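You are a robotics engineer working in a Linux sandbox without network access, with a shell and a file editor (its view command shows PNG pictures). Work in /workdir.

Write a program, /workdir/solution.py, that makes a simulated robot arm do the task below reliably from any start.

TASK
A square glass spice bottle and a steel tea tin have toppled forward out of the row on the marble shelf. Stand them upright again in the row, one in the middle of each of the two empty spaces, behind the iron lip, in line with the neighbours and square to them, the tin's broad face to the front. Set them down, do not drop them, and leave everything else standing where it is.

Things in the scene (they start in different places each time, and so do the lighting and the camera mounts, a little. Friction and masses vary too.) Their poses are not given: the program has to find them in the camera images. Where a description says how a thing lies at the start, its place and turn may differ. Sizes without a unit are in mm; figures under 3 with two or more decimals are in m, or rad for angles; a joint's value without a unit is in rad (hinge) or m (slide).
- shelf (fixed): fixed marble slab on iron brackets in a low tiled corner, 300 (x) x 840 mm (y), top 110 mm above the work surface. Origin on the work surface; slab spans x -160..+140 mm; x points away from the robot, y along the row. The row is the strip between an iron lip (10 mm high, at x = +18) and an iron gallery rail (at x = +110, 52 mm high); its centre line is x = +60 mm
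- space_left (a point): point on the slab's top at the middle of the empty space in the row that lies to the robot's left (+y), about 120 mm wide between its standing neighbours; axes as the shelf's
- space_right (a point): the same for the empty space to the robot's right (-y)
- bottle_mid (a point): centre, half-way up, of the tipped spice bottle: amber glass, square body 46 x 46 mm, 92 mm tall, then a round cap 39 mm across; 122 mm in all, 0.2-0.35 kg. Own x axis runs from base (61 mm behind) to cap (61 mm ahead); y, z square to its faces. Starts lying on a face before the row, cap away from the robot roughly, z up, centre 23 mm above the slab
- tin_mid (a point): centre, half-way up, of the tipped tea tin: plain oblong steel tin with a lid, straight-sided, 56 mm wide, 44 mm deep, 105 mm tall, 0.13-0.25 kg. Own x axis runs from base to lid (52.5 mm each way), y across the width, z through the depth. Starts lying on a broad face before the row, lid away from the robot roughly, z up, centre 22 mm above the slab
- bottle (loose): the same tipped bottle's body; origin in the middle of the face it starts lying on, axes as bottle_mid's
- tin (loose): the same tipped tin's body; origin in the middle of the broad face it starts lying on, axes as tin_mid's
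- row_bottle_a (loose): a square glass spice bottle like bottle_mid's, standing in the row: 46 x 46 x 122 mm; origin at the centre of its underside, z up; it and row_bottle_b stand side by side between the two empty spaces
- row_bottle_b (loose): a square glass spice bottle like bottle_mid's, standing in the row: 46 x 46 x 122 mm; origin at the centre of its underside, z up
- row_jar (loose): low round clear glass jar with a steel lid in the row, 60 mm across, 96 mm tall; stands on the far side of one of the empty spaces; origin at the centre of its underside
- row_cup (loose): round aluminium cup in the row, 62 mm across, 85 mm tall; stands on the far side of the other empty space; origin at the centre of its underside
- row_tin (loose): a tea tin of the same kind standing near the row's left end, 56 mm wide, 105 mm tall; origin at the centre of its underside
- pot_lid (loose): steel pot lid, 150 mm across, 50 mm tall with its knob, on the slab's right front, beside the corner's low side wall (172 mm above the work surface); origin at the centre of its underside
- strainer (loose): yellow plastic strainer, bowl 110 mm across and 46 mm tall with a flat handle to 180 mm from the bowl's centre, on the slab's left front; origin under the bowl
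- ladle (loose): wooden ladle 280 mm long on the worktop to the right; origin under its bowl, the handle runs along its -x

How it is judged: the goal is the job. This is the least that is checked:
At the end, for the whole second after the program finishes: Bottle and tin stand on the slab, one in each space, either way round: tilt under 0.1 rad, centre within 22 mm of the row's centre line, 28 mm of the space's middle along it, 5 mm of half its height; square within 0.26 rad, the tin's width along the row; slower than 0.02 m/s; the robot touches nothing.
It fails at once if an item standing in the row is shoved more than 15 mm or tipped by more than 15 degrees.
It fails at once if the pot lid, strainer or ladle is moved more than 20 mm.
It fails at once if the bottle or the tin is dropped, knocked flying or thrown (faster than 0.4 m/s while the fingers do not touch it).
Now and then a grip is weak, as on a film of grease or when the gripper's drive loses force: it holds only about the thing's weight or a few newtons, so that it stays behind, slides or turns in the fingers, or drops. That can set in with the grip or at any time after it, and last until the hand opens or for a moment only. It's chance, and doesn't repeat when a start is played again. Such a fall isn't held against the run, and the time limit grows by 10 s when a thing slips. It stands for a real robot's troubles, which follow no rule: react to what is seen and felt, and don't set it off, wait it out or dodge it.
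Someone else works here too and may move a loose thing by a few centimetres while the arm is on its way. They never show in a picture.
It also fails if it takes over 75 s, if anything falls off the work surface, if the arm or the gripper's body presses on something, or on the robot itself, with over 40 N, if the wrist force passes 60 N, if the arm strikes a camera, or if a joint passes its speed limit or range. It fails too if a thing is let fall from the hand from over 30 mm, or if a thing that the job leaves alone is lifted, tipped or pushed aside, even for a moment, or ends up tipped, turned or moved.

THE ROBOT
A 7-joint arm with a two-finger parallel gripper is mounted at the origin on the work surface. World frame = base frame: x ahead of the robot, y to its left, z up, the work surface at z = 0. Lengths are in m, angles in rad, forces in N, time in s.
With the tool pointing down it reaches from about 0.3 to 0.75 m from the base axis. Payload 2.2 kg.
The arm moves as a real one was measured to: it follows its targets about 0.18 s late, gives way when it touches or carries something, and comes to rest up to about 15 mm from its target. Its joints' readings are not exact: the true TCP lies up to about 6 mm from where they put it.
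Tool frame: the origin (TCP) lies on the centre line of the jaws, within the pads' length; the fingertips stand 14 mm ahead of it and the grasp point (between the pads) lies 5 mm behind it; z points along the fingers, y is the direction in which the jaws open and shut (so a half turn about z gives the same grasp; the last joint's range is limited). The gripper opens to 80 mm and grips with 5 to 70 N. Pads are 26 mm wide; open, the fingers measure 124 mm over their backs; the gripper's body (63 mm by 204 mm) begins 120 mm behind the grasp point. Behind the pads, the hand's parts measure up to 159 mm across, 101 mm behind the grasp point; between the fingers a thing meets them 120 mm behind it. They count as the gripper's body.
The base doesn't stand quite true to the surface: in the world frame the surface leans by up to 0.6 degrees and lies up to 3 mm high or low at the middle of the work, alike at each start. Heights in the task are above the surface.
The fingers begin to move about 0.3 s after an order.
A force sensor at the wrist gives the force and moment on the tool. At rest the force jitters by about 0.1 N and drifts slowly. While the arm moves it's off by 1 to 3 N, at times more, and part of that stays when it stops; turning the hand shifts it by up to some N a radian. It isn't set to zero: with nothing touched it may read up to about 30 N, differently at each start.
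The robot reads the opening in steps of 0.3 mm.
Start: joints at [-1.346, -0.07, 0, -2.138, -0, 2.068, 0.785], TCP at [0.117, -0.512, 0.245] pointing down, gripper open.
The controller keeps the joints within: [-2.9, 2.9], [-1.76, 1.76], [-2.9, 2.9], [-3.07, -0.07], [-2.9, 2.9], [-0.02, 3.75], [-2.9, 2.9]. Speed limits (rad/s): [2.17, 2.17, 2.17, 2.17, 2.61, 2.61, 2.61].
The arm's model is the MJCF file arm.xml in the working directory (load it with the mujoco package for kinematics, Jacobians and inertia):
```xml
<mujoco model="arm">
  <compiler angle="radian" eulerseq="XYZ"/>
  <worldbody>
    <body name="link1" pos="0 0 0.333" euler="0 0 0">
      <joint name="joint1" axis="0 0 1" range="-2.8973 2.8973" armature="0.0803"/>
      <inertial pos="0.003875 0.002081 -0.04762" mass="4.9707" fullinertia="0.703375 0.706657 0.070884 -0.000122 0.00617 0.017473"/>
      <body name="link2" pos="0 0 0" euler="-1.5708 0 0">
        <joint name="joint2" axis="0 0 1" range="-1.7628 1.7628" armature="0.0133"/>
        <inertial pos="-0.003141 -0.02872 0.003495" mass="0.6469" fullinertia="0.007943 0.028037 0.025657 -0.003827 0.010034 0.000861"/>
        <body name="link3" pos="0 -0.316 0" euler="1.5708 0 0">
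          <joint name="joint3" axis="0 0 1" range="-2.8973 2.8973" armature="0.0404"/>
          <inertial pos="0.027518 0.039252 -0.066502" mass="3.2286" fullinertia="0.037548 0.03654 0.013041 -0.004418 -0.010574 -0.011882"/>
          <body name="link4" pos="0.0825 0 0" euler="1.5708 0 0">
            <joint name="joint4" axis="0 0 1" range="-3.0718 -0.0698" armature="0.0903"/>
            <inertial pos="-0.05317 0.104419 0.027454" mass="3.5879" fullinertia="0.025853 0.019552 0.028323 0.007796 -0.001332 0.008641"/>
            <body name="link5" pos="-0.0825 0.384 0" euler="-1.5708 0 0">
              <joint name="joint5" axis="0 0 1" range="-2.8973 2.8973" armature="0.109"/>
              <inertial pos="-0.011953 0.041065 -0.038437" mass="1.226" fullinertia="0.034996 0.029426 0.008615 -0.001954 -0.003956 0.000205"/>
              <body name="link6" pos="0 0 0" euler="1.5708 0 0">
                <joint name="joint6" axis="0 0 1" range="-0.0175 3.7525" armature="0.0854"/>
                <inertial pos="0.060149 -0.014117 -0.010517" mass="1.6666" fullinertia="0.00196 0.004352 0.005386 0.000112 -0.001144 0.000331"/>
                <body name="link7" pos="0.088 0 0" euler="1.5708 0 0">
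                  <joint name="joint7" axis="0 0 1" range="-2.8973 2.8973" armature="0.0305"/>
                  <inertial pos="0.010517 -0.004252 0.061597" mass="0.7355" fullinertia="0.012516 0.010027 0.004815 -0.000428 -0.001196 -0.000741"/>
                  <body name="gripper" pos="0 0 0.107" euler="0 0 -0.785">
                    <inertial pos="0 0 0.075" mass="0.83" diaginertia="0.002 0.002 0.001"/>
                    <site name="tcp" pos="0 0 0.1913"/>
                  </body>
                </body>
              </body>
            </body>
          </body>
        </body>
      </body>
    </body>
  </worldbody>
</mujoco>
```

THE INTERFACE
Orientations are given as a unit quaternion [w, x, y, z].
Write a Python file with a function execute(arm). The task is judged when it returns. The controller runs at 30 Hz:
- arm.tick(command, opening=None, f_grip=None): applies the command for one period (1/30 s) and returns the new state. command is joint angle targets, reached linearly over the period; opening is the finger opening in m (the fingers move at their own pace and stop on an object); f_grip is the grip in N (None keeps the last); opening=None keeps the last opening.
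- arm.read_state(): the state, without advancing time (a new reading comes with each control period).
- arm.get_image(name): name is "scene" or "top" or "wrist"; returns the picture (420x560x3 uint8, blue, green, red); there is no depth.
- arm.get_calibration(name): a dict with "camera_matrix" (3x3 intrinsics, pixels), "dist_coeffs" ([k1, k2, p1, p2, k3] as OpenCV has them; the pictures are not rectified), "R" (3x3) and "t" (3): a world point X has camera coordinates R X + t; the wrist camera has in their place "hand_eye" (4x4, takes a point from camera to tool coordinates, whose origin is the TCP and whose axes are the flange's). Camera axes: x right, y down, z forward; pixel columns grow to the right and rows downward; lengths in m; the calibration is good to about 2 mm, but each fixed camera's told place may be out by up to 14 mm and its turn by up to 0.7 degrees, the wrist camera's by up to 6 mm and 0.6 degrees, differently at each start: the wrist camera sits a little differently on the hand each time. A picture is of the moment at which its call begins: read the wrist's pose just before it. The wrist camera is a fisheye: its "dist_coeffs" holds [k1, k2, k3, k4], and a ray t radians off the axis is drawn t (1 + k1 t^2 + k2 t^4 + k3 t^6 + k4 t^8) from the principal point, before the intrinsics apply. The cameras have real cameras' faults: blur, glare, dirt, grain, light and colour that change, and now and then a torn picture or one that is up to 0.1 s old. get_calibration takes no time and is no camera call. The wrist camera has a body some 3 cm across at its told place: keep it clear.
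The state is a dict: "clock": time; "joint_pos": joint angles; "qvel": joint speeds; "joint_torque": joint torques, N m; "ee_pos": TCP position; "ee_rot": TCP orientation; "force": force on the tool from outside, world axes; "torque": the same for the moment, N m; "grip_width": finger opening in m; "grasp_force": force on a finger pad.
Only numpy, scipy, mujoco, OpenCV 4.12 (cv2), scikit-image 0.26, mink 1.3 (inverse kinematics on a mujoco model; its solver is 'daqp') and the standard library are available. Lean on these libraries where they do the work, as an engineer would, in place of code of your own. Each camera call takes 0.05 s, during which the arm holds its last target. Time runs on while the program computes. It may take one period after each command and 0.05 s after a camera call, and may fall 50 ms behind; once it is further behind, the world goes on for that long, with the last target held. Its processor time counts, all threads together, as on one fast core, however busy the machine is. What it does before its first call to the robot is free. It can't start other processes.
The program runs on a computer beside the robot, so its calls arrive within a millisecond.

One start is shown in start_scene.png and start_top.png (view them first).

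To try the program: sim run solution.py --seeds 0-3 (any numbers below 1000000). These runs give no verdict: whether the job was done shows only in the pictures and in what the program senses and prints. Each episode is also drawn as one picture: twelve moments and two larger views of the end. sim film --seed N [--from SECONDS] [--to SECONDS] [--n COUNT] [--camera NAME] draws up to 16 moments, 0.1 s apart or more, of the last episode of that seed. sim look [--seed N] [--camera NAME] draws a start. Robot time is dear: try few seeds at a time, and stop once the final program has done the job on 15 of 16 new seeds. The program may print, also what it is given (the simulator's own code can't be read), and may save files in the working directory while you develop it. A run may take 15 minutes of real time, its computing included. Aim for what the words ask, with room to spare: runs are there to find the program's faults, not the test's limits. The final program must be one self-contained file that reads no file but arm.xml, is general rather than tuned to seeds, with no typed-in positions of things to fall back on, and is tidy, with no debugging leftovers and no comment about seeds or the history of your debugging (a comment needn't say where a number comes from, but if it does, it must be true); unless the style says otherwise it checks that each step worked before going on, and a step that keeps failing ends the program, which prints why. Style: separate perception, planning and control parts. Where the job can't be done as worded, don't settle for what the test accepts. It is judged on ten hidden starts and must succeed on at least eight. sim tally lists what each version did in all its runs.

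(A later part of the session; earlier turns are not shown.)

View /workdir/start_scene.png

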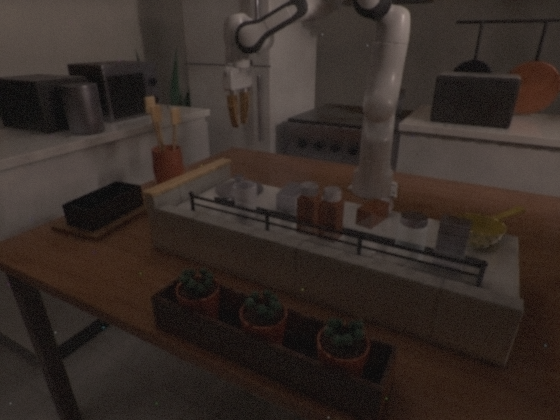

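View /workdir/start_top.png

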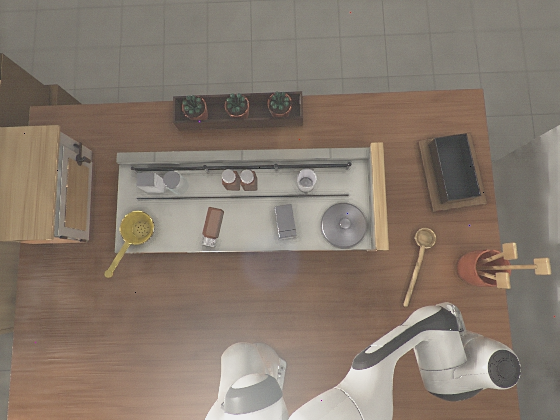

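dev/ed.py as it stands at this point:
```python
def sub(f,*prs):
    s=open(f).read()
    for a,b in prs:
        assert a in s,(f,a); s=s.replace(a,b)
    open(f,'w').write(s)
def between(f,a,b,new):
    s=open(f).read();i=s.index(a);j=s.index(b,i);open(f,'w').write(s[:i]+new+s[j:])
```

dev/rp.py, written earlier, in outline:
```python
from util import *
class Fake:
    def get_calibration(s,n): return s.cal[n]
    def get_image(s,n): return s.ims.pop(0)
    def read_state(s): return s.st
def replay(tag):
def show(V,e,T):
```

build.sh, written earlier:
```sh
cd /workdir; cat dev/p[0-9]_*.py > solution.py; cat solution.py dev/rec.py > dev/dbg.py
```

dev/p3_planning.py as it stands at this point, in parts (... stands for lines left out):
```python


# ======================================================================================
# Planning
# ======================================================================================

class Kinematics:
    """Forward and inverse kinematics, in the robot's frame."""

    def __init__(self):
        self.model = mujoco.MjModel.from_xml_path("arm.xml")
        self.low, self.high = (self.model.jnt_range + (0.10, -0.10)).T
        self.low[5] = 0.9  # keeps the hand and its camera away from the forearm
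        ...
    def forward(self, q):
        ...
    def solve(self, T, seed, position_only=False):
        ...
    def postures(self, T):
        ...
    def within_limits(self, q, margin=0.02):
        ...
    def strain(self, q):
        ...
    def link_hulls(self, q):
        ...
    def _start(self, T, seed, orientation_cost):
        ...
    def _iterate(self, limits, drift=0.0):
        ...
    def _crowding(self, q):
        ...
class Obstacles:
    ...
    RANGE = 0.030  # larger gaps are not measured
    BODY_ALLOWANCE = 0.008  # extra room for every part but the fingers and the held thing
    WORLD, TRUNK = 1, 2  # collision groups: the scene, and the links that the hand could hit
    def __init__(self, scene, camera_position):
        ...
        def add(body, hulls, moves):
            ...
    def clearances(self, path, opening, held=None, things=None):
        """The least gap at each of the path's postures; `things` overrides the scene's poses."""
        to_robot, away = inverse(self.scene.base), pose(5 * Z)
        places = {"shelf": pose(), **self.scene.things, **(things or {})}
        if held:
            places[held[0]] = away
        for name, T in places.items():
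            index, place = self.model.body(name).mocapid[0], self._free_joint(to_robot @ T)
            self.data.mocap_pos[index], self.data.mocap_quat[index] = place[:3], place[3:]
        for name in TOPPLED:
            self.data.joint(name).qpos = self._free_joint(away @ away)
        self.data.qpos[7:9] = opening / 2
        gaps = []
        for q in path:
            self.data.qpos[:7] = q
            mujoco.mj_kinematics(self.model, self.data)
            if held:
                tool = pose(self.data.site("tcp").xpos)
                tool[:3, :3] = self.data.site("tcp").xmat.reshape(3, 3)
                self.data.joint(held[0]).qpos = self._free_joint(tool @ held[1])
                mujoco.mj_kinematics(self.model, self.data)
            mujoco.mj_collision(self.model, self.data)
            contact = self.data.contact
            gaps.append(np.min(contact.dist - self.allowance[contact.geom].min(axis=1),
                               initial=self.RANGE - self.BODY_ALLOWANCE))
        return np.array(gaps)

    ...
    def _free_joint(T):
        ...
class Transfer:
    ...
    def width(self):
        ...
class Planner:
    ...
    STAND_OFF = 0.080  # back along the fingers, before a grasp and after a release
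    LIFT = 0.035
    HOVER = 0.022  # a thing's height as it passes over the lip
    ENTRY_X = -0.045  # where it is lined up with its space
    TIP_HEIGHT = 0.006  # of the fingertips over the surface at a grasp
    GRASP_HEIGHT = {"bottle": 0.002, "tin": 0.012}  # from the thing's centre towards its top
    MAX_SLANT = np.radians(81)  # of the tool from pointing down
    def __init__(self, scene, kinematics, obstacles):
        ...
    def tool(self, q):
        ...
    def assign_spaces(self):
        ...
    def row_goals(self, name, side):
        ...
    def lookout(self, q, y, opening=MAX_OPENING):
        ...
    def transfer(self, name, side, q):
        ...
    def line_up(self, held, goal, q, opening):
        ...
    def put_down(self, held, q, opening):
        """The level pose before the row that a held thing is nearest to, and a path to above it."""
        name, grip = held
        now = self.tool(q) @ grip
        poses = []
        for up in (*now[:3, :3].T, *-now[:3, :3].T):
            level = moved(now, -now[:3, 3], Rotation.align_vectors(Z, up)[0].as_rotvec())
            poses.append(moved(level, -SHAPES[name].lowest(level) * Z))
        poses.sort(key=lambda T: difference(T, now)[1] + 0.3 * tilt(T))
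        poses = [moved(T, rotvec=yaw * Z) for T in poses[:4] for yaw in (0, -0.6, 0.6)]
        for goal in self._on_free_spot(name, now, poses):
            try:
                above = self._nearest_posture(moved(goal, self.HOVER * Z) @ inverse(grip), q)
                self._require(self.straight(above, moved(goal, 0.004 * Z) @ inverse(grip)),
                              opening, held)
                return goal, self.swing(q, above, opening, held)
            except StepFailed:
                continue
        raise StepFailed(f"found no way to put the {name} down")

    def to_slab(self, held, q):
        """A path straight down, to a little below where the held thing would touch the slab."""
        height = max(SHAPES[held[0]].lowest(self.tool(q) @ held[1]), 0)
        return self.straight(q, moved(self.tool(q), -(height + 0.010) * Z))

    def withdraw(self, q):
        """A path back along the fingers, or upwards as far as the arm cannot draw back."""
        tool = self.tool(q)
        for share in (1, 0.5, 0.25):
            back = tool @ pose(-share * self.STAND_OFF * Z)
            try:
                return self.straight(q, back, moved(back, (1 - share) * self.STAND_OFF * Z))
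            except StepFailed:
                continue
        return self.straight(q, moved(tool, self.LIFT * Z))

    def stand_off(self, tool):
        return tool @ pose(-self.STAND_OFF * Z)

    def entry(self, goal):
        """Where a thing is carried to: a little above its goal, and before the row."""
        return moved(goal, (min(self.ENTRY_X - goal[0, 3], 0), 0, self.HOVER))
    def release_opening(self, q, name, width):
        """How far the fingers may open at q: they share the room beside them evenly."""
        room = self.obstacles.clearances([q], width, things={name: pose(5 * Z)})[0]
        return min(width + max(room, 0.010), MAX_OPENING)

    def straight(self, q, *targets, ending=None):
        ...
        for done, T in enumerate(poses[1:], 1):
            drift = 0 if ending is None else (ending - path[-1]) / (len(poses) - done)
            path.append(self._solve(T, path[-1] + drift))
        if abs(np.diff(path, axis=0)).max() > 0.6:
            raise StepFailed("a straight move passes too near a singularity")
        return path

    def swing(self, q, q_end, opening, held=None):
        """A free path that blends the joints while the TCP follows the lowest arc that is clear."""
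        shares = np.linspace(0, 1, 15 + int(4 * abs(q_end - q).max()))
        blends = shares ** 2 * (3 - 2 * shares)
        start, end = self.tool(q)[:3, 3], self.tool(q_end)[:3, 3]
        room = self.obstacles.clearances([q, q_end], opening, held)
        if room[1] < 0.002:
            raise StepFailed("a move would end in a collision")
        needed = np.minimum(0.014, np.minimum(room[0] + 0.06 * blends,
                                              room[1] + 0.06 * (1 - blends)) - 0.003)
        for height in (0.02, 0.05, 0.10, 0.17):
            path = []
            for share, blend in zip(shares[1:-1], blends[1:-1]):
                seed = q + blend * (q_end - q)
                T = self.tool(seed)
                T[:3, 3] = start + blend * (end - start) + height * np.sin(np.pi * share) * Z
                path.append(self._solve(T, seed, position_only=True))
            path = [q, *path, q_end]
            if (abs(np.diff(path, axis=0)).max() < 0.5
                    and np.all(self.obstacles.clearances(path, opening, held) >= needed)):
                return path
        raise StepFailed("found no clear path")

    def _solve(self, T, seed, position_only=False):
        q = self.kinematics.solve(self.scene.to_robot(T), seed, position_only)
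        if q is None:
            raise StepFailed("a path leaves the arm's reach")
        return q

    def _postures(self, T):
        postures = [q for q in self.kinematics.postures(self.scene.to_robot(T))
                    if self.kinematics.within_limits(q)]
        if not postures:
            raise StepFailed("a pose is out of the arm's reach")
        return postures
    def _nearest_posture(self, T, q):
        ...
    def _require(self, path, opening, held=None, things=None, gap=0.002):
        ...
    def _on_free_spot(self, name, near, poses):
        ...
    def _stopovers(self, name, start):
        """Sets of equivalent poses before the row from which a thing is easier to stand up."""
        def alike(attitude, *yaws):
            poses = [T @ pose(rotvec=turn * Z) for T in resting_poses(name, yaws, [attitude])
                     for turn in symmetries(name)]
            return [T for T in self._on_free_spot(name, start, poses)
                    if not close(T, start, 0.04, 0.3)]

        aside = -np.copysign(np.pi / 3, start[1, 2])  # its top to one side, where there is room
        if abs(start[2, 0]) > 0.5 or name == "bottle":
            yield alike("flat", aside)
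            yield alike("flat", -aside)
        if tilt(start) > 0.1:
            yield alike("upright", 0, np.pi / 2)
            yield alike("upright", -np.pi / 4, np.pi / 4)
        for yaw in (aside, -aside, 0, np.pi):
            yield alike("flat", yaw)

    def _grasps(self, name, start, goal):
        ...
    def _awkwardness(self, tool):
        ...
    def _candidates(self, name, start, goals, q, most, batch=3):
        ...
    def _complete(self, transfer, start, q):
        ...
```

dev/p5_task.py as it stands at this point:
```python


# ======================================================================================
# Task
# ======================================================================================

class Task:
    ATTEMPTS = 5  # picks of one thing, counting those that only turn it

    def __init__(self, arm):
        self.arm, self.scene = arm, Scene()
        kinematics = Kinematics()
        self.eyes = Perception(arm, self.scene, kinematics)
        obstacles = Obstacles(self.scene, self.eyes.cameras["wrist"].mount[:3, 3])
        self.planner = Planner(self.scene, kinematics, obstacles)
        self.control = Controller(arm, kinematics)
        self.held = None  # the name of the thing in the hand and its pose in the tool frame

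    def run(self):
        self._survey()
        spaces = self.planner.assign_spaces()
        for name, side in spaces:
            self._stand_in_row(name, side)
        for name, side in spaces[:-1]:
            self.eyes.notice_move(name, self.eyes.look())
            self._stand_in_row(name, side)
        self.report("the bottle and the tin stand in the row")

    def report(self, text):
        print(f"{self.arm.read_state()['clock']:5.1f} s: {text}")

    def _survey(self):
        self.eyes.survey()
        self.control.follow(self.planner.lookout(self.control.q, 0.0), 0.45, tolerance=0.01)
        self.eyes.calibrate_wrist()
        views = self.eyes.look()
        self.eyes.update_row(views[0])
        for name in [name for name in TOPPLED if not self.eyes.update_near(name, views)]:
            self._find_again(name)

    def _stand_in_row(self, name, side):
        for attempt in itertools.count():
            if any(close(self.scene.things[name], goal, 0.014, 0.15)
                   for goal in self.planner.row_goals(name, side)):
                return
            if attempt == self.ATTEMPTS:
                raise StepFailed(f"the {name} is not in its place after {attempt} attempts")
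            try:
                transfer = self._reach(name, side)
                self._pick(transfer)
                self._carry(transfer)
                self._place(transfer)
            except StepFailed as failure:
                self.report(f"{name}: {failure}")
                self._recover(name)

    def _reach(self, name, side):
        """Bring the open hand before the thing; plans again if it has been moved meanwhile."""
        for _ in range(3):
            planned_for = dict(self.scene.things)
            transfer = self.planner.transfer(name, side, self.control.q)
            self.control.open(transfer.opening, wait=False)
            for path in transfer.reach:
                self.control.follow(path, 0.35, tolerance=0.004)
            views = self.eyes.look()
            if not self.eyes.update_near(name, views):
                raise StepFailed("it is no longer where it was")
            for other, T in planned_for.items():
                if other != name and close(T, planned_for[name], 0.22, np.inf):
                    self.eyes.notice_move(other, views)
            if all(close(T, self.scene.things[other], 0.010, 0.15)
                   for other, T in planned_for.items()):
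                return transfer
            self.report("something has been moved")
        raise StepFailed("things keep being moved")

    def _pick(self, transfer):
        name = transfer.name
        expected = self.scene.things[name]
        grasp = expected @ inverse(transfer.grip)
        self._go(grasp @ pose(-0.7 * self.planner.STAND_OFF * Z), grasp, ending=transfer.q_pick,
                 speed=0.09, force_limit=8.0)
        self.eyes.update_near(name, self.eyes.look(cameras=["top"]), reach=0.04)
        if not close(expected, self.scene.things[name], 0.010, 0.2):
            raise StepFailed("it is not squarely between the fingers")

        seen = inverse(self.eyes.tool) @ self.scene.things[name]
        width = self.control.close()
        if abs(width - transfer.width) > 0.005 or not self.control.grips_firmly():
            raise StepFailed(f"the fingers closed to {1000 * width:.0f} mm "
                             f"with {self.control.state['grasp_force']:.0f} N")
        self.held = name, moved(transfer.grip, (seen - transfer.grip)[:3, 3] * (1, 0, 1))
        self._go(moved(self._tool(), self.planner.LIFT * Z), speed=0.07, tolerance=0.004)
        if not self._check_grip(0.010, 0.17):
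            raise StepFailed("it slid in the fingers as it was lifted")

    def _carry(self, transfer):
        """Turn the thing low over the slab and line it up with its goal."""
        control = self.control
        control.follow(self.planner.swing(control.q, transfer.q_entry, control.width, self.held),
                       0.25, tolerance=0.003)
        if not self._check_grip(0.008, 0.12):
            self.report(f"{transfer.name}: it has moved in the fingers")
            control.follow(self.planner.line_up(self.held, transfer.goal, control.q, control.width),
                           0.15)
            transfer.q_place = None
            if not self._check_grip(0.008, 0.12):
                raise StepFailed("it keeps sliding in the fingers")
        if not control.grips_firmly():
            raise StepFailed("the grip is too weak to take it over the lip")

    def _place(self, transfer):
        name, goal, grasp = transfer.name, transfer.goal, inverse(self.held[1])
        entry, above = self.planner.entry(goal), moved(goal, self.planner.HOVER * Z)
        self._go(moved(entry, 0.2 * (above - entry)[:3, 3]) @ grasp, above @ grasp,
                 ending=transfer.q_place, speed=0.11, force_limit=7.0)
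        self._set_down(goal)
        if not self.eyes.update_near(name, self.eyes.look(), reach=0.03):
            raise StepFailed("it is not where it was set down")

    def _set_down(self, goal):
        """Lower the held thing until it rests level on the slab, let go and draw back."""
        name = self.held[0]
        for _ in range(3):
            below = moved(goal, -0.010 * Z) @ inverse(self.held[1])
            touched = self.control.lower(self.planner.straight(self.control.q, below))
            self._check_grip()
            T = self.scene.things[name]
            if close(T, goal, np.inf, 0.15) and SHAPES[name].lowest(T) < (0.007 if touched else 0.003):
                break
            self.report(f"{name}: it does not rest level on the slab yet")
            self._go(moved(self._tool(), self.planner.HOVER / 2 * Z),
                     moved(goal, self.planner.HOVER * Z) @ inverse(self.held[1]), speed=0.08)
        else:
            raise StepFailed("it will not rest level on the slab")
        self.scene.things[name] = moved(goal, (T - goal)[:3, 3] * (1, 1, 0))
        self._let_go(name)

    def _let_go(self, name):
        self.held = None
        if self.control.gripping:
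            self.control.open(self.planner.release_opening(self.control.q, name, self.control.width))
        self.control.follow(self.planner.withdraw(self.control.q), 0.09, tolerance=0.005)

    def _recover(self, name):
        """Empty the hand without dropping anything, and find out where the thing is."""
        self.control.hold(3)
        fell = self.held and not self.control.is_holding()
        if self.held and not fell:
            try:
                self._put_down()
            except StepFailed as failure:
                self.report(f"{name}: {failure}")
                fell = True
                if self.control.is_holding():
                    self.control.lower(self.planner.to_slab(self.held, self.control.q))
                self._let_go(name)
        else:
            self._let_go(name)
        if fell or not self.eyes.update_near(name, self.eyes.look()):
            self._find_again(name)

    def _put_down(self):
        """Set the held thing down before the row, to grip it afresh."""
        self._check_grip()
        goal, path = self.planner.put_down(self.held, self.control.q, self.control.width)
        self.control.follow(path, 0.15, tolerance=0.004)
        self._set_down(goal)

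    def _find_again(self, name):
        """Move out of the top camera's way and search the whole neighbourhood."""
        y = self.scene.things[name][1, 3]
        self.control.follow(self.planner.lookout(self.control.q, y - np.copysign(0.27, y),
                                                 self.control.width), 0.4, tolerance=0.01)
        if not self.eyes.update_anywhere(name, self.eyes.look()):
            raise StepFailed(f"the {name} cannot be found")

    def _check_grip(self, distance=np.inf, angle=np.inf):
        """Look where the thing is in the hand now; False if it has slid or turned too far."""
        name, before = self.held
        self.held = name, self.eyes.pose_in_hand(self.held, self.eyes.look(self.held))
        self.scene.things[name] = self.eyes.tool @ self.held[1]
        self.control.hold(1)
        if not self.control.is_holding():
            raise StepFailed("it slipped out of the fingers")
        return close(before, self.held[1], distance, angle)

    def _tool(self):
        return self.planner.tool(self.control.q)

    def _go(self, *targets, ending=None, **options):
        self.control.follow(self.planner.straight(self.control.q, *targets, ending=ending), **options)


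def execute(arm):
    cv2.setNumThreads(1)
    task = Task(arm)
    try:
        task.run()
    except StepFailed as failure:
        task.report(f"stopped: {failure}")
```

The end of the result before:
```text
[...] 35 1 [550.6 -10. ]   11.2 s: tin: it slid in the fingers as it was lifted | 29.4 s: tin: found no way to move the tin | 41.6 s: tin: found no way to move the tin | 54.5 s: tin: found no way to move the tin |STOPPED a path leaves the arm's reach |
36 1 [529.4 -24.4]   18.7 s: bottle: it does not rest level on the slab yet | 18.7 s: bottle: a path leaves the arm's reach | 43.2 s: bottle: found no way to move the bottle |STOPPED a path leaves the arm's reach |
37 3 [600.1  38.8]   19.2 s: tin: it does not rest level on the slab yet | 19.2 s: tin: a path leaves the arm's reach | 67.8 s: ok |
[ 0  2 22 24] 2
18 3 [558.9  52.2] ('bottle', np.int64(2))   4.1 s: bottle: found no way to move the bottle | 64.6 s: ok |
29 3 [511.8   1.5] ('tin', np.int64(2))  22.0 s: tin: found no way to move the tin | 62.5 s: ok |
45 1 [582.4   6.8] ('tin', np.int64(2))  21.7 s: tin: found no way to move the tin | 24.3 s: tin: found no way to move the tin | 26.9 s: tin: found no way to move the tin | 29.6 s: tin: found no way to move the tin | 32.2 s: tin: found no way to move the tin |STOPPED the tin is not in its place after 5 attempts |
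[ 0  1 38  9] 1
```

```bash
cd /workdir; sed -i "s/print('\\\\n'.join(L\[:7\]))/print('\\\\n'.join(L[::max(1,len(L)\/\/9)]))/" dev/t8.py; python3 dev/t8.py slip 0 35 36; python3 dev/t8.py any 0 45 18; python3 dev/t8.py plain 0 54
```

```text
(35, 1, array([550.6, -10. ])) 400
transfer:237 _complete:459 swing:338 found no clear path (16, 24, 0.0052, ['link22', 'link56'], 0.97)
transfer:237 _complete:459 swing:338 found no clear path (0, 26, -0.017, ['link22', 'link78'], 1.06)
transfer:237 _complete:449 _require:363 a straight move leaves no room for corrections (0, 7, 0.0051, ['finger -111', 'shelf29'], 0.37)
transfer:237 _complete:459 swing:338 found no clear path (0, 26, -0.017, ['link22', 'link78'], 0.98)
transfer:237 _complete:461 lookout:229 swing:338 found no clear path (0, 28, -0.0239, ['link22', 'link78'], 1.44)
transfer:237 _complete:459 swing:338 found no clear path (0, 28, -0.0239, ['link22', 'link78'], 1.32)
_let_go:143 withdraw:281 straight:312 _solve:343 a path leaves the arm's reach (True, array([ 0.19, -1.31, -0.7 , -2.95,  2.8 ,  3.65, -2.78]))
transfer:237 _complete:461 lookout:229 swing:338 found no clear path (1, 28, 0.0086, ['link22', 'link78'], 1.32)
transfer:237 _complete:461 lookout:229 swing:338 found no clear path (1, 28, 0.0086, ['link22', 'link78'], 1.32)
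_let_go:143 withdraw:281 straight:312 _solve:343 a path leaves the arm's reach (True, array([ 0.26, -1.29, -0.58, -2.9 ,  2.8 ,  3.65, -2.63]))
(36, 1, array([529.4, -24.4])) 174
transfer:237 _complete:459 swing:338 found no clear path 
transfer:237 _complete:459 swing:338 found no clear path (28, 29, 0.0201, ['finger 112', 'bottle17'], 0.73)
transfer:237 _complete:461 lookout:229 swing:338 found no clear path (0, 26, 0.0206, ['finger 112', 'bottle16'], 0.98)
transfer:237 _complete:459 swing:338 found no clear path (24, 25, 0.0205, ['finger -111', 'bottle17'], 0.79)
transfer:237 _complete:461 lookout:229 swing:338 found no clear path (0, 26, 0.0206, ['finger 112', 'bottle16'], 0.98)
transfer:237 _complete:459 swing:338 found no clear path (0, 26, 0.0206, ['finger 112', 'bottle16'], 0.96)
transfer:237 _complete:461 lookout:229 swing:338 found no clear path (0, 26, 0.0206, ['finger 112', 'bottle16'], 0.98)
transfer:237 _complete:459 swing:338 found no clear path (0, 26, 0.0206, ['finger 112', 'bottle16'], 0.81)
transfer:237 _complete:455 _require:361 a straight move is blocked (6, 7, -0.0013, ['link22', 'link78'], 0.32)
_let_go:143 withdraw:281 straight:312 _solve:343 a path leaves the arm's reach (True, array([ 0.36, -0.41,  0.05, -2.54,  2.8 ,  3.65,  1.37]))
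(45, 1, array([582.4,   6.8])) 166
transfer:237 _complete:443 _require:361 a straight move is blocked (0, 1, -0.0272, ['hand9', 'left bottle20'], 0.0)
transfer:237 _complete:444 _require:361 a straight move is blocked (0, 1, -0.0499, ['hand9', 'right bottle22'], 0.0)
transfer:237 _complete:443 _require:361 a straight move is blocked (0, 1, -0.0086, ['hand9', 'left bottle20'], 0.0)
transfer:237 _complete:444 _require:361 a straight move is blocked (0, 1, -0.0457, ['hand9', 'right bottle22'], 0.0)
transfer:237 _complete:443 _require:361 a straight move is blocked (0, 1, -0.0073, ['hand9', 'left bottle20'], 0.0)
transfer:237 _complete:444 _require:361 a straight move is blocked (0, 1, -0.0179, ['hand9', 'left bottle20'], 0.0)
transfer:237 _complete:444 _require:361 a straight move is blocked (0, 1, -0.0389, ['hand9', 'right bottle22'], 0.0)
transfer:237 _complete:444 _require:361 a straight move is blocked (0, 1, -0.0113, ['hand9', 'left bottle20'], 0.0)
transfer:237 _complete:444 _require:361 a straight move is blocked (0, 1, -0.0183, ['hand9', 'left bottle20'], 0.0)
transfer:237 _complete:444 _require:361 a straight move is blocked (0, 1, -0.0183, ['hand9', 'left bottle20'], 0.0)
(18, 3, array([558.9,  52.2])) 83
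transfer:237 _complete:444 _require:361 a straight move is blocked (0, 1, -0.0277, ['hand9', 'left bottle20'], 0.0)
transfer:237 _complete:443 _require:361 a straight move is blocked (0, 1, -0.0346, ['hand9', 'left bottle20'], 0.0)
transfer:237 _complete:444 _require:361 a straight move is blocked (0, 1, -0.0277, ['hand9', 'left bottle20'], 0.0)
transfer:237 _complete:443 _require:361 a straight move is blocked (0, 1, -0.0346, ['hand9', 'left bottle20'], 0.0)
transfer:237 _complete:444 _require:361 a straight move is blocked (0, 1, -0.04, ['hand9', 'right bottle22'], 0.0)
transfer:237 _complete:444 _require:361 a straight move is blocked (0, 1, -0.0043, ['hand9', 'left bottle20'], 0.0)
transfer:237 _complete:443 _require:361 a straight move is blocked (0, 1, -0.0012, ['hand10', 'jar24'], 0.0)
transfer:237 _complete:443 _require:361 a straight move is blocked (0, 1, -0.037, ['hand9', 'left bottle20'], 0.0)
transfer:237 _complete:449 _require:363 a straight move leaves no room for corrections (6, 7, 0.0028, ['link22', 'link78'], 0.38)
transfer:237 _complete:443 _require:361 a straight move is blocked (0, 1, -0.037, ['hand9', 'left bottle20'], 0.0)
(54, 3, array([535. ,   4.5])) 23
transfer:237 _complete:459 swing:338 found no clear path 
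transfer:237 _complete:459 swing:338 found no clear path 
transfer:237 _complete:459 swing:338 found no clear path 
transfer:237 _complete:445 straight:312 _solve:343 a path leaves the arm's reach (True, array([-0.19, -0.5 , -0.13, -2.97, -1.71,  3.11,  2.4 ]))
transfer:237 _complete:462 swing:338 found no clear path 
transfer:237 _complete:462 swing:338 found no clear path 
transfer:237 _complete:462 swing:338 found no clear path 
transfer:237 _complete:449 _require:361 a straight move is blocked (6, 7, -0.0153, ['link22', 'link56'], 0.23)
transfer:237 _complete:449 _require:361 a straight move is blocked (6, 7, -0.0154, ['link22', 'link56'], 0.29)
transfer:237 _complete:449 _require:361 a straight move is blocked (6, 7, -0.0154, ['link22', 'link56'], 0.29)
transfer:237 _complete:459 swing:338 found no clear path 
transfer:237 _complete:449 _require:361 a straight move is blocked (6, 7, -0.0154, ['link22', 'link56'], 0.29)
```

```bash
cd /workdir; python3 - <<'E'
import sys;sys.path.insert(0,'dev')
from ed import *
f='dev/p3_planning.py'
between(f,'    def swing(','    def _solve','''    def swing(self, q, q_end, opening, held=None):
        """A free path that blends the joints, with the TCP on the lowest arc that is clear.

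        The arc runs over the line between the two ends, or else over the blend's own curve.
        """
        shares = np.linspace(0, 1, 15 + int(4 * abs(q_end - q).max()))
        blends = shares ** 2 * (3 - 2 * shares)
        room = self.obstacles.clearances([q, q_end], opening, held)
        if room[1] < 0.002:
            raise StepFailed("a move would end in a collision")
        needed = np.minimum(0.014, np.minimum(room[0] + 0.06 * blends,
                                              room[1] + 0.06 * (1 - blends)) - 0.003)
        seeds = q + np.outer(blends, q_end - q)
        poses = np.array([self.tool(seed) for seed in seeds])
        curve = poses[:, :3, 3]
        to_line = curve[0] + np.outer(blends, curve[-1] - curve[0]) - curve
        for pull, height in ((1, 0.02), (1, 0.05), (0.5, 0.03), (1, 0.10), (0.5, 0.08),
                             (0, 0.03), (0, 0.10), (1, 0.17), (0, 0.20)):
            shifts = pull * to_line + np.outer(height * np.sin(np.pi * shares), Z)
            try:
                path = [self._solve(moved(T, shift), seed, position_only=True)
                        for T, shift, seed in zip(poses, shifts, seeds)]
            except StepFailed:
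                continue
            if (abs(np.diff(path, axis=0)).max() < 0.5
                    and np.all(self.obstacles.clearances(path, opening, held) >= needed)):
                return path
        raise StepFailed("found no clear path")

''')
between(f,'    def withdraw(','    def stand_off','''    def withdraw(self, q, opening):
        """A path back along the fingers, or upwards as far as the arm cannot draw back."""
        tool = self.tool(q)
        room = min(self.obstacles.clearances([q], opening)[0], 0) - 0.002
        for share in (1, 0.5, 0):
            back = tool @ pose(-share * self.STAND_OFF * Z)
            try:
                path = self.straight(q, back, moved(back, (1 - share) * self.STAND_OFF * Z))
            except StepFailed:
                continue
            if share == 0 or self.obstacles.clearances(path, opening).min() > room:
                return path
        raise StepFailed("the hand cannot draw back")

''')
sub(f,("for yaw in (aside, -aside, 0, np.pi):","for yaw in (2 * aside, -2 * aside, 0, np.pi):"))
sub('dev/p5_task.py',("        self.control.follow(self.planner.withdraw(self.control.q), 0.09, tolerance=0.005)\n",'''        if close(self._tool(), self.scene.things[name], 0.8 * self.planner.STAND_OFF, np.inf) \\
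                or self._tool()[0, 3] > self.planner.ENTRY_X:
            self.control.follow(self.planner.withdraw(self.control.q, self.control.width), 0.09,
                                tolerance=0.005)
'''))
E
python3 dev/t8.py plain 200; python3 dev/t8.py slip 48 | grep -v 'ok |';  python3 dev/t8.py any 48; sh dev/build.sh; sim run dev/dbg.py --seeds 5-8 > /tmp/o.txt; grep -v 'calibrate\|drawn' /tmp/o.txt
```

```text
[  0   0 200] 0
22 1 [554.5 -72.2]   11.5 s: tin: it slid in the fingers as it was lifted | 16.9 s: tin: the hand cannot draw back |STOPPED the hand cannot draw back |
38 1 [570.6 -60.1]   14.3 s: bottle: it has moved in the fingers | 21.6 s: bottle: the hand cannot draw back |STOPPED the hand cannot draw back |
[ 0  2 20 26] 2
45 1 [582.4   6.8] ('tin', np.int64(2))  21.7 s: tin: found no way to move the tin | 24.3 s: tin: found no way to move the tin | 25.3 s: tin: found no way to move the tin | 26.2 s: tin: found no way to move the tin | 27.1 s: tin: found no way to move the tin |STOPPED the tin is not in its place after 5 attempts |
[ 0  1 38  9] 1
seed 5: ran (43.49 s, 1.59 s of it while the program computed)
  peaks (forces smoothed over 0.04 s; joint_speed as a share of its limit): {'wrist_N': 3.87, 'joint_speed': 0.58}
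  printed:
      4.5   update_row (array([ 118.2, -118. ]), np.float64(2.8))
      4.5   update_near bottle True [-99.8 109.8  23. ] d=[ 1.4 -0.   0.  -0.  -0.  -1.8] m=[0.85, 0.0, 0.68]
      4.5   update_near tin True [-77.1 -37.3  22. ] d=[-0.   0.   0.  -0.  -0.  -2.1] m=[0.87, 0.23, 0.28]
      7.2   look [-1.7 -3.3 -3.1]
      7.7   update_near tin True [-77.3 -38.8  22. ] d=[-0.2 -1.5  0.  -0.   0.  -1.3] m=[0.64, 0.76, 0.25]
      9.9   update_near tin True [-78.  -38.2  22. ] d=[-0.7  0.7  0.   0.   0.   0.2] m=[0.73, 0.78]
     12.3   pose_in_hand d=[0. 0. 0.] at [-78.3 -40.2  55.7] low=33.3 F=45 m=[0.84, 0.54, 0.06]
     15.6   pose_in_hand d=[0. 0. 0.] at [ -45.2 -126.2   74.6] low=21.4 F=45 m=[0.77, 0.35, 0.27]
     19.6   pose_in_hand d=[0. 0. 0.] at [  65.4 -122.2   52.8] low=0.2 F=45 m=[0.76, 0.51, 0.23]
     22.5   update_near tin True [  66.1 -121.7   52.5] d=[0.7 0.5 0.  0.  0.  3. ] m=[0.68, 0.56, 0.32]
     25.9   look [-4.1  2.1  1.5]
     26.4   update_near bottle True [-99.7 109.6  23. ] d=[ 0.1 -0.2  0.  -0.   0.   0.5] m=[0.71, 0.71, 0.64]
     28.4   update_near bottle True [-100.3  109.7   23. ] d=[-0.5  0.1  0.  -0.   0.   0.3] m=[0.76, 0.9]
     31.0   pose_in_hand d=[0. 0. 0.] at [-99.  110.1  58.6] low=35.1 F=45 m=[0.75, 0.71, 0.55]
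     34.3   pose_in_hand d=[0. 0. 0.] at [-49.4 122.4  83.7] low=22.2 F=45 m=[0.66, 0.86, 0.45]
     38.4   pose_in_hand d=[0. 0. 0.] at [ 64.4 122.1  63.2] low=1.8 F=45 m=[0.69, 0.76, 0.19]
     41.5   update_near bottle True [ 66.4 124.7  61. ] d=[2.1 2.6 0.  0.  0.  3.4] m=[0.61, 0.85, 0.44]
     41.9 s: the bottle and the tin stand in the row
    tag 106043
seed 6: ran (42.28 s, 1.64 s of it while the program computed)
  peaks (forces smoothed over 0.04 s; joint_speed as a share of its limit): {'wrist_N': 3.71, 'joint_speed': 0.58}
  printed:
      4.6   update_row (array([ 115.6, -118.5]), np.float64(1.5))
      4.7   update_near bottle True [-85.4  49.3  23. ] d=[-0.2  0.1  0.  -0.  -0.  -0. ] m=[0.86, -0.0, 0.57]
      4.7   update_near tin True [-75.2 -96.4  22. ] d=[-2.5  2.6  0.  -0.  -0.   0. ] m=[0.72, 0.64, 0.4]
      6.8   look [ 0.6 -4.4 -0.9]
      7.3   update_near bottle True [-83.9  49.5  23. ] d=[ 1.5  0.2  0.  -0.  -0.   0.2] m=[0.81, 0.84, 0.57]
      9.3   update_near bottle True [-84.5  49.6  23. ] d=[-0.6  0.1  0.   0.   0.   0.6] m=[0.67, 0.75]
     11.6   pose_in_hand d=[0. 0. 0.] at [-84.8  47.7  57.7] low=34.6 F=45 m=[0.71, 0.66, 0.51]
     14.8   pose_in_hand d=[0. 0. 0.] at [-42.2 112.3  83.7] low=22.0 F=45 m=[0.65, 0.74, 0.53]
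     19.0   pose_in_hand d=[0. 0. 0.] at [ 62.  120.7  60.9] low=-0.3 F=45 m=[0.72, 0.55, 0.25]
     21.9   update_near bottle True [ 65.2 121.6  61. ] d=[3.3 0.9 0.  0.  0.  2.1] m=[0.69, 0.73, 0.38]
     25.4   look [ 3.8 -2.1 -0.2]
     25.8   update_near tin True [-73.9 -98.2  22. ] d=[ 1.3 -1.8  0.  -0.  -0.  -0.8] m=[0.78, 0.73, 0.41]
     27.8   update_near tin True [-74.5 -98.3  22. ] d=[-0.7 -0.1  0.   0.   0.   0.1] m=[0.8, 0.71]
     30.2   pose_in_hand d=[0. 0. 0.] at [-74.2 -98.8  57.2] low=34.1 F=45 m=[0.85, 0.76, 0.26]
     33.1   pose_in_hand d=[0. 0. 0.] at [ -43.1 -125.5   72. ] low=19.3 F=45 m=[0.64, 0.48, 0.25]
     37.2   pose_in_hand d=[0. 0. 0.] at [  62.4 -120.4   52.7] low=0.1 F=45 m=[0.72, 0.35, 0.22]
     40.1   update_near tin True [  63.5 -120.5   52.5] d=[ 1.1 -0.1  0.   0.   0.   2.4] m=[0.71, 0.46, 0.4]
     40.6 s: the bottle and the tin stand in the row
    tag 132799
seed 7: ran (43.9 s, 1.67 s of it while the program computed)
  peaks (forces smoothed over 0.04 s; joint_speed as a share of its limit): {'wrist_N': 3.64, 'joint_speed': 0.58}
  printed:
      4.5   update_row (array([ 115.4, -117. ]), np.float64(1.4))
      4.6   update_near bottle True [-82.4 -55.1  23. ] d=[ 0.6  1.1  0.   0.  -0.  -0.5] m=[0.85, 0.15, 0.22]
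      4.6   update_near tin True [-82.8 105.4  22. ] d=[-0.8  1.1  0.   0.  -0.  -0.6] m=[0.72, 0.0, 0.27]
      7.3   look [ 1.6 -4.2 -2.5]
      7.7   update_near bottle True [-81.1 -54.8  23. ] d=[ 1.3  0.3  0.  -0.   0.  -0.2] m=[0.6, 0.74, 0.22]
      9.7   update_near bottle True [-82.2 -55.7  23. ] d=[-1.1 -0.9  0.  -0.   0.   0.6] m=[0.79, 0.88]
     12.1   pose_in_hand d=[0. 0. 0.] at [-82.3 -54.5  56.6] low=33.1 F=45 m=[0.68, 0.65, 0.02]
     14.8   look [ 2.9 -5.1  1.7]
     15.3   pose_in_hand d=[0. 0. 0.] at [ -42.7 -129.6   79.9] low=18.3 F=45 m=[0.71, 0.49, 0.32]
     19.4   pose_in_hand d=[0. 0. 0.] at [  62.8 -119.2   62.3] low=1.1 F=45 m=[0.77, 0.55, 0.13]
     22.4   update_near bottle True [  65.3 -118.8   61. ] d=[ 2.6  0.4  0.   0.   0.  -0.2] m=[0.51, 0.81, 0.26]
     26.5   look [-6.5  2.9 -1.9]
     26.9   update_near tin True [-82.3 103.1  22. ] d=[ 0.4 -2.3  0.   0.   0.   0.1] m=[0.82, 0.68, 0.3]
     29.0   update_near tin True [-83.3 102.9  22. ] d=[-1.  -0.2  0.  -0.   0.  -0.3] m=[0.85, 0.7]
     31.5   pose_in_hand d=[0. 0. 0.] at [-82.1 103.7  56.6] low=34.2 F=45 m=[0.86, 0.64, 0.28]
     34.7   pose_in_hand d=[0. 0. 0.] at [-48.8 119.5  73.3] low=20.3 F=45 m=[0.76, 0.56, 0.17]
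     38.9   pose_in_hand d=[0. 0. 0.] at [ 62.6 121.   53.5] low=0.8 F=45 m=[0.69, 0.32, 0.1]
     41.8   update_near tin True [ 61.3 122.6  52.5] d=[-1.3  1.6  0.   0.   0.   1.9] m=[0.69, 0.44, 0.28]
     42.3 s: the bottle and the tin stand in the row
    tag 111477
seed 8: ran (43.69 s, 1.66 s of it while the program computed)
  peaks (forces smoothed over 0.04 s; joint_speed as a share of its limit): {'wrist_N': 3.11, 'joint_speed': 0.61}
  printed:
      4.5   update_row (array([ 115.6, -118.2]), np.float64(2.0))
      4.6   update_near bottle True [-78.9 101.4  23. ] d=[ 1.3  0.7  0.  -0.  -0.  -0.2] m=[0.85, 0.0, 0.6]
      4.6   update_near tin True [-84.  -52.9  22. ] d=[-0.8  0.3  0.   0.   0.   2.1] m=[0.66, 0.15, 0.18]
      7.5   look [-1.4 -3.2 -4.7]
      8.0   update_near tin True [-84.4 -54.   22. ] d=[-0.4 -1.1  0.   0.  -0.  -1.6] m=[0.82, 0.59, 0.2]
     10.1   update_near tin True [-85.2 -54.2  22. ] d=[-0.8 -0.2  0.  -0.  -0.  -0. ] m=[0.75, 0.64]
     12.4   pose_in_hand d=[0. 0. 0.] at [-86.8 -55.7  54.3] low=31.8 F=45 m=[0.84, 0.48, 0.29]
     15.3   look [ 5.2 -1.6  2.4]
     15.7   pose_in_hand d=[0. 0. 0.] at [ -40.4 -126.6   74.1] low=21.0 F=45 m=[0.78, 0.3, 0.38]
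     19.6   pose_in_hand d=[0. 0. 0.] at [  62.6 -120.1   53.1] low=0.5 F=45 m=[0.71, 0.56, 0.16]
     22.5   update_near tin True [  64.3 -119.3   52.5] d=[1.7 0.8 0.  0.  0.  3.3] m=[0.73, 0.53, 0.34]
     26.3   look [-5.1  1.5 -0.8]
     26.7   update_near bottle True [-78.8 100.3  23. ] d=[ 0.2 -1.   0.   0.   0.   0.4] m=[0.83, 0.93, 0.56]
     28.8   update_near bottle True [-79.1 100.3  23. ] d=[-0.3 -0.   0.  -0.   0.  -0.6] m=[0.87, 0.98]
     31.3   pose_in_hand d=[0. 0. 0.] at [-79.8 100.7  57.5] low=34.1 F=45 m=[0.66, 0.6, 0.64]
     34.4   pose_in_hand d=[0. 0. 0.] at [-45.5 118.7  83.6] low=22.1 F=45 m=[0.62, 0.71, 0.47]
     38.7   pose_in_hand d=[0. 0. 0.] at [ 62.7 119.5  61.8] low=0.5 F=45 m=[0.61, 0.75, 0.05]
     41.6   update_near bottle True [ 64.9 122.5  61. ] d=[2.2 2.9 0.  0.  0.  1.9] m=[0.72, 0.79, 0.36]
     42.1 s: the bottle and the tin stand in the row
    tag 143495
4 run
```

```bash
cd /workdir; python3 - <<'E'
import sys;sys.path.insert(0,'dev')
from ed import *
sub('dev/p3_planning.py',('''                self._require(self.straight(above, moved(goal, 0.004 * Z) @ inverse(grip)),
                              opening, held)
''','''                down = self._require(self.straight(above, moved(goal, 0.004 * Z) @ inverse(grip)),
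                                     opening, held)
                self._require(self.withdraw(down, opening), opening, things={name: AWAY})
'''),("things={name: pose(5 * Z)}","things={name: AWAY}"),("to_robot, away = inverse(self.scene.base), pose(5 * Z)","to_robot = inverse(self.scene.base)"),("] = away\n","] = AWAY\n"),("away @ away","AWAY @ AWAY"),
("class Kinematics:","AWAY = pose(5 * Z)  # where a thing is put to leave it out of a collision check\n\n\nclass Kinematics:"))
E
python3 dev/t8.py slip 64 | grep -v 'ok |'
cat > dev/clear.py <<'E'
from rp import *
for tag in sys.argv[1:]:
    o=[]
    for c,P,V in replay(tag):
        if c['name']=='pose_in_hand' and (P.tool@c['r'])[0,3]>.03:
            n=c['args'][0][0];S=P.scene;q=c['state']['joint_pos'];S2=Scene();S2.base=P.tool@inverse(K.forward(q));O=Obstacles(S2,P.cameras['wrist'].mount[:3,3]);w=c['state']['grip_width'];r=[]
            for grp in(('left bottle','right bottle'),('jar','cup')):
                S2.things={k:(T if k in grp else AWAY) for k,T in S.things.items()};r.append(round(float(O.clearances([q],w)[0]*1000),1))
            o.append([n,r,w])
        if c['name']=='update_near' and o and len(o[-1])==3:
            T=c['after'][o[-1][0]];o[-1][2]='open/side %.1f'%((c['state']['grip_width']-o[-1][2])*500);o[-1].append('dy %.1f'%((T[1,3]-P.scene.space(np.sign(T[1,3])))*1000))
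    print(tag,o)
E
python3 dev/clear.py 106043 132799 111477 143495 111430 93182 99862
cat > dev/hook.py <<'E'

H = dict(t0=None)
def HOOK(s, o, f):
    st = s.a.read_state()
    if H['t0'] is None and st['grasp_force'] > 30: H['t0'] = st['clock']; H['w'] = st['grip_width']
    if o is not None: H['o'] = o
    if H['t0'] is None or H.get('done'): return o, f
    t = st['clock'] - H['t0']
    if t > START + LEN: H['done'] = 1; print(f"{st['clock']:5.1f} INJECT end"); return H['o'], f
    if t > START: return (H['w'] + EXTRA if EXTRA else o), 5.0
    return o, f
E
cat > dev/inj.sh <<'E'
# seed start length extra-opening
cd /workdir; (cat dev/dbg.py dev/hook.py; echo "START,LEN,EXTRA=$2,$3,$4") > dev/inj.py; sim run dev/inj.py --seeds $1 | grep -v 'calibrate\| look \|update_row'
E
sh dev/build.sh; sh dev/inj.sh 6 2.9 1.0 0.01; sh dev/inj.sh 8 2.9 1.0 0.01
```

```text
38 1 [570.6 -60.1]   14.3 s: bottle: it has moved in the fingers | 21.6 s: bottle: the hand cannot draw back |STOPPED the hand cannot draw back |
[ 0  1 29 34] 1
106043 [['tin', [17.7, 16.2], 'open/side 8.3', 'dy -3.7'], ['bottle', [21.0, 21.0], 'open/side 10.4', 'dy 6.6']]
132799 [['bottle', [22.0, 18.1], 'open/side 8.9', 'dy 6.0'], ['tin', [17.2, 18.4], 'open/side 8.3', 'dy -2.0']]
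111477 [['bottle', [20.8, 21.5], 'open/side 10.2', 'dy -1.8'], ['tin', [20.0, 13.1], 'open/side 6.7', 'dy 7.2']]
143495 [['tin', [15.6, 18.3], 'open/side 7.7', 'dy -1.2'], ['bottle', [20.6, 20.6], 'open/side 10.2', 'dy 6.8']]
111430 [['tin', [15.5, 16.2], 'open/side 7.8', 'dy 5.9'], ['bottle', [19.6, 21.0], 'open/side 9.5', 'dy -0.1']]
93182 [['tin', [16.6, 16.9], 'open/side 8.0', 'dy -1.6'], ['bottle', [21.3, 20.0], 'open/side 9.9', 'dy 4.2']]
99862 [['bottle', [12.2, 22.0], 'open/side 5.0', 'dy 0.1'], ['tin', [22.0, 17.1], 'open/side 8.7', 'dy 6.2']]
seed 6: ran (60.86 s, 2.61 s of it while the program computed)
  peaks (forces smoothed over 0.04 s; joint_speed as a share of its limit): {'wrist_N': 4.01, 'joint_speed': 0.58}
  printed:
      4.7   update_near bottle True [-85.9  48.8  23. ] d=[-0.6 -0.3  0.  -0.  -0.  -0.2] m=[0.87, 0.0, 0.55]
      4.7   update_near tin True [-75.3 -96.5  22. ] d=[-2.7  2.4  0.   0.  -0.  -0.1] m=[0.7, 0.62, 0.39]
      7.3   update_near bottle True [-84.2  48.8  23. ] d=[ 1.6 -0.1  0.   0.   0.   0.1] m=[0.81, 0.84, 0.53]
      9.3   update_near bottle True [-84.7  48.9  23. ] d=[-0.5  0.2  0.   0.  -0.   0.8] m=[0.68, 0.76]
     11.7   pose_in_hand d=[-4.4  3.  -9.6] at [-86.8  47.4  52.5] low=19.5 F=45 m=[0.75, 0.64, 0.45]
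     13.8 INJECT end
     15.4   pose_in_hand d=[18.4 19.1 18. ] at [-31.3 113.   63.3] low=-0.7 F=45 m=[0.74, 0.44, 0.6]
     15.6 s: bottle: it has moved in the fingers
     17.3   pose_in_hand d=[  3.4   0.9 -10.6] at [-46.6 116.4  77.4] low=13.4 F=45 m=[0.69, 0.68, 0.65]
     17.4 s: bottle: it keeps sliding in the fingers
     17.9   pose_in_hand d=[0. 0. 0.] at [-46.6 116.4  77.4] low=13.4 F=45 m=[0.69, 0.68, 0.66]
     21.6   pose_in_hand d=[0. 0. 0.] at [-68.  122.3  60.1] low=-1.1 F=45 m=[0.74, 0.69, 0.54]
     24.6   update_near bottle True [-70.3 122.3  61. ] d=[-2.3 -0.   0.   0.   0.  -0.9] m=[0.56, 0.81, 0.7]
     27.3   update_near bottle True [-74.7 120.6  61. ] d=[-4.4 -1.7  0.   0.   0.  -3.1] m=[0.66, 0.31, 0.7]
     29.4   update_near bottle True [-75.1 121.7  61. ] d=[-0.4  1.1  0.   0.   0.  -0.1] m=[0.69, 0.04]
     31.9   pose_in_hand d=[0. 0. 0.] at [-76.2 121.4  95.1] low=34.0 F=45 m=[0.63, 0.06, 0.61]
     33.7   pose_in_hand d=[0. 0. 0.] at [-47.4 123.4  83.6] low=22.5 F=45 m=[0.58, 0.13, 0.62]
     37.9   pose_in_hand d=[0. 0. 0.] at [ 63.6 118.6  60.4] low=-0.7 F=45 m=[0.5, 0.16, 0.24]
     40.9   update_near bottle True [ 64.2 118.7  61. ] d=[ 0.6  0.1  0.   0.   0.  -1.6] m=[0.53, 0.5, 0.37]
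     44.2   update_near tin True [-74.1 -97.8  22. ] d=[ 1.2 -1.3  0.   0.   0.  -1. ] m=[0.73, 0.75, 0.41]
     46.2   update_near tin True [-74.5 -98.3  22. ] d=[-0.4 -0.4  0.   0.   0.   0.2] m=[0.78, 0.72]
     48.6   pose_in_hand d=[0. 0. 0.] at [-73.6 -99.5  57.3] low=34.2 F=45 m=[0.83, 0.79, 0.27]
     51.5   pose_in_hand d=[0. 0. 0.] at [ -43.4 -127.5   70. ] low=17.1 F=45 m=[0.56, 0.33, 0.35]
     55.7   pose_in_hand d=[0. 0. 0.] at [  62.5 -116.6   53.3] low=0.7 F=45 m=[0.64, 0.43, 0.3]
     58.6   update_near tin True [  67.4 -117.3   52.5] d=[ 4.9 -0.7  0.   0.   0.   1.4] m=[0.72, 0.58, 0.37]
     59.1 s: the bottle and the tin stand in the row
    tag 132799
seed 6 drawn, picture: /workdir/pics/film_13_6.png
1 run
seed 8: ran (63.47 s, 2.38 s of it while the program computed)
  peaks (forces smoothed over 0.04 s; joint_speed as a share of its limit): {'wrist_N': 5.19, 'joint_speed': 0.61}
  printed:
      4.7   update_near bottle True [-79.  101.3  23. ] d=[1.2 0.7 0.  0.  0.  0. ] m=[0.84, 0.0, 0.6]
      4.7   update_near tin True [-83.9 -52.9  22. ] d=[-0.6  0.3  0.  -0.   0.   2.1] m=[0.67, 0.16, 0.18]
      8.2   update_near tin True [-84.5 -54.   22. ] d=[-0.5 -1.1  0.  -0.   0.  -1.6] m=[0.81, 0.6, 0.2]
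     10.2   update_near tin True [-85.3 -54.2  22. ] d=[-0.8 -0.2  0.  -0.  -0.   0.2] m=[0.75, 0.63]
     12.6   pose_in_hand d=[0. 0. 0.] at [-86.9 -55.8  54.2] low=31.8 F=45 m=[0.86, 0.47, 0.3]
     14.7 INJECT end
     16.4   pose_in_hand d=[12.9 14.  23.3] at [ -35.9 -126.7   56.8] low=-0.5 F=32 m=[0.84, 0.52, 0.24]
     16.5 s: tin: it has moved in the fingers
     16.5 s: tin: a pose is out of the arm's reach
     17.1   pose_in_hand d=[0. 0. 0.] at [ -35.9 -127.1   56.8] low=-0.5 F=32 m=[0.84, 0.51, 0.22]
     20.6   pose_in_hand d=[ 8.1 -4.1 19. ] at [ -71.4 -136.8   57.3] low=0.4 F=32 m=[0.73, 0.62, 0.37]
     20.7 s: tin: it does not rest level on the slab yet
     24.4   pose_in_hand d=[0. 0. 0.] at [ -66.4 -135.8   57.5] low=4.8 F=45 m=[0.36, 0.54, 0.29]
     27.3   update_near tin True [ -70.4 -137.9   52.5] d=[-3.9 -2.1  0.   0.   0.  -0.7] m=[0.59, 0.57, 0.33]
     30.2   update_near tin True [ -72.9 -137.4   52.5] d=[-2.6  0.5  0.  -0.  -0.   0.9] m=[0.77, 0.0, 0.36]
     32.2   update_near tin True [ -73.7 -137.5   52.5] d=[-0.7 -0.2  0.  -0.  -0.   0.4] m=[0.74, 0.0]
     34.6   pose_in_hand d=[0. 0. 0.] at [ -75.8 -135.9   86.5] low=33.8 F=45 m=[0.83, 0.03, 0.44]
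     36.6   pose_in_hand d=[0. 0. 0.] at [ -50.7 -111.4   72.3] low=19.4 F=45 m=[0.94, 0.0, 0.24]
     40.8   pose_in_hand d=[0. 0. 0.] at [  63.1 -118.3   51.2] low=-1.4 F=45 m=[0.94, 0.0, 0.15]
     43.6   update_near tin True [  63.  -118.9   52.5] d=[-0.1 -0.6  0.   0.   0.   1.5] m=[0.74, 0.0, 0.28]
     46.5   update_near bottle True [-78.2 100.5  23. ] d=[ 0.8 -0.9  0.  -0.   0.  -0. ] m=[0.83, 0.91, 0.56]
     48.5   update_near bottle True [-79.  100.3  23. ] d=[-0.8 -0.1  0.  -0.   0.   0.1] m=[0.74, 0.62]
     50.9   pose_in_hand d=[0. 0. 0.] at [-79.6  99.3  57.9] low=34.6 F=45 m=[0.66, 0.6, 0.6]
     54.0   pose_in_hand d=[0. 0. 0.] at [-46.3 110.8  84.3] low=22.9 F=45 m=[0.68, 0.76, 0.49]
     58.3   pose_in_hand d=[0. 0. 0.] at [ 62.2 119.8  62.2] low=0.8 F=45 m=[0.64, 0.78, 0.09]
     61.2   update_near bottle True [ 65.2 123.1  61. ] d=[3.  3.3 0.  0.  0.  2.7] m=[0.74, 0.77, 0.4]
     61.7 s: the bottle and the tin stand in the row
    tag 143495
seed 8 drawn, picture: /workdir/pics/film_14_8.png
1 run
```

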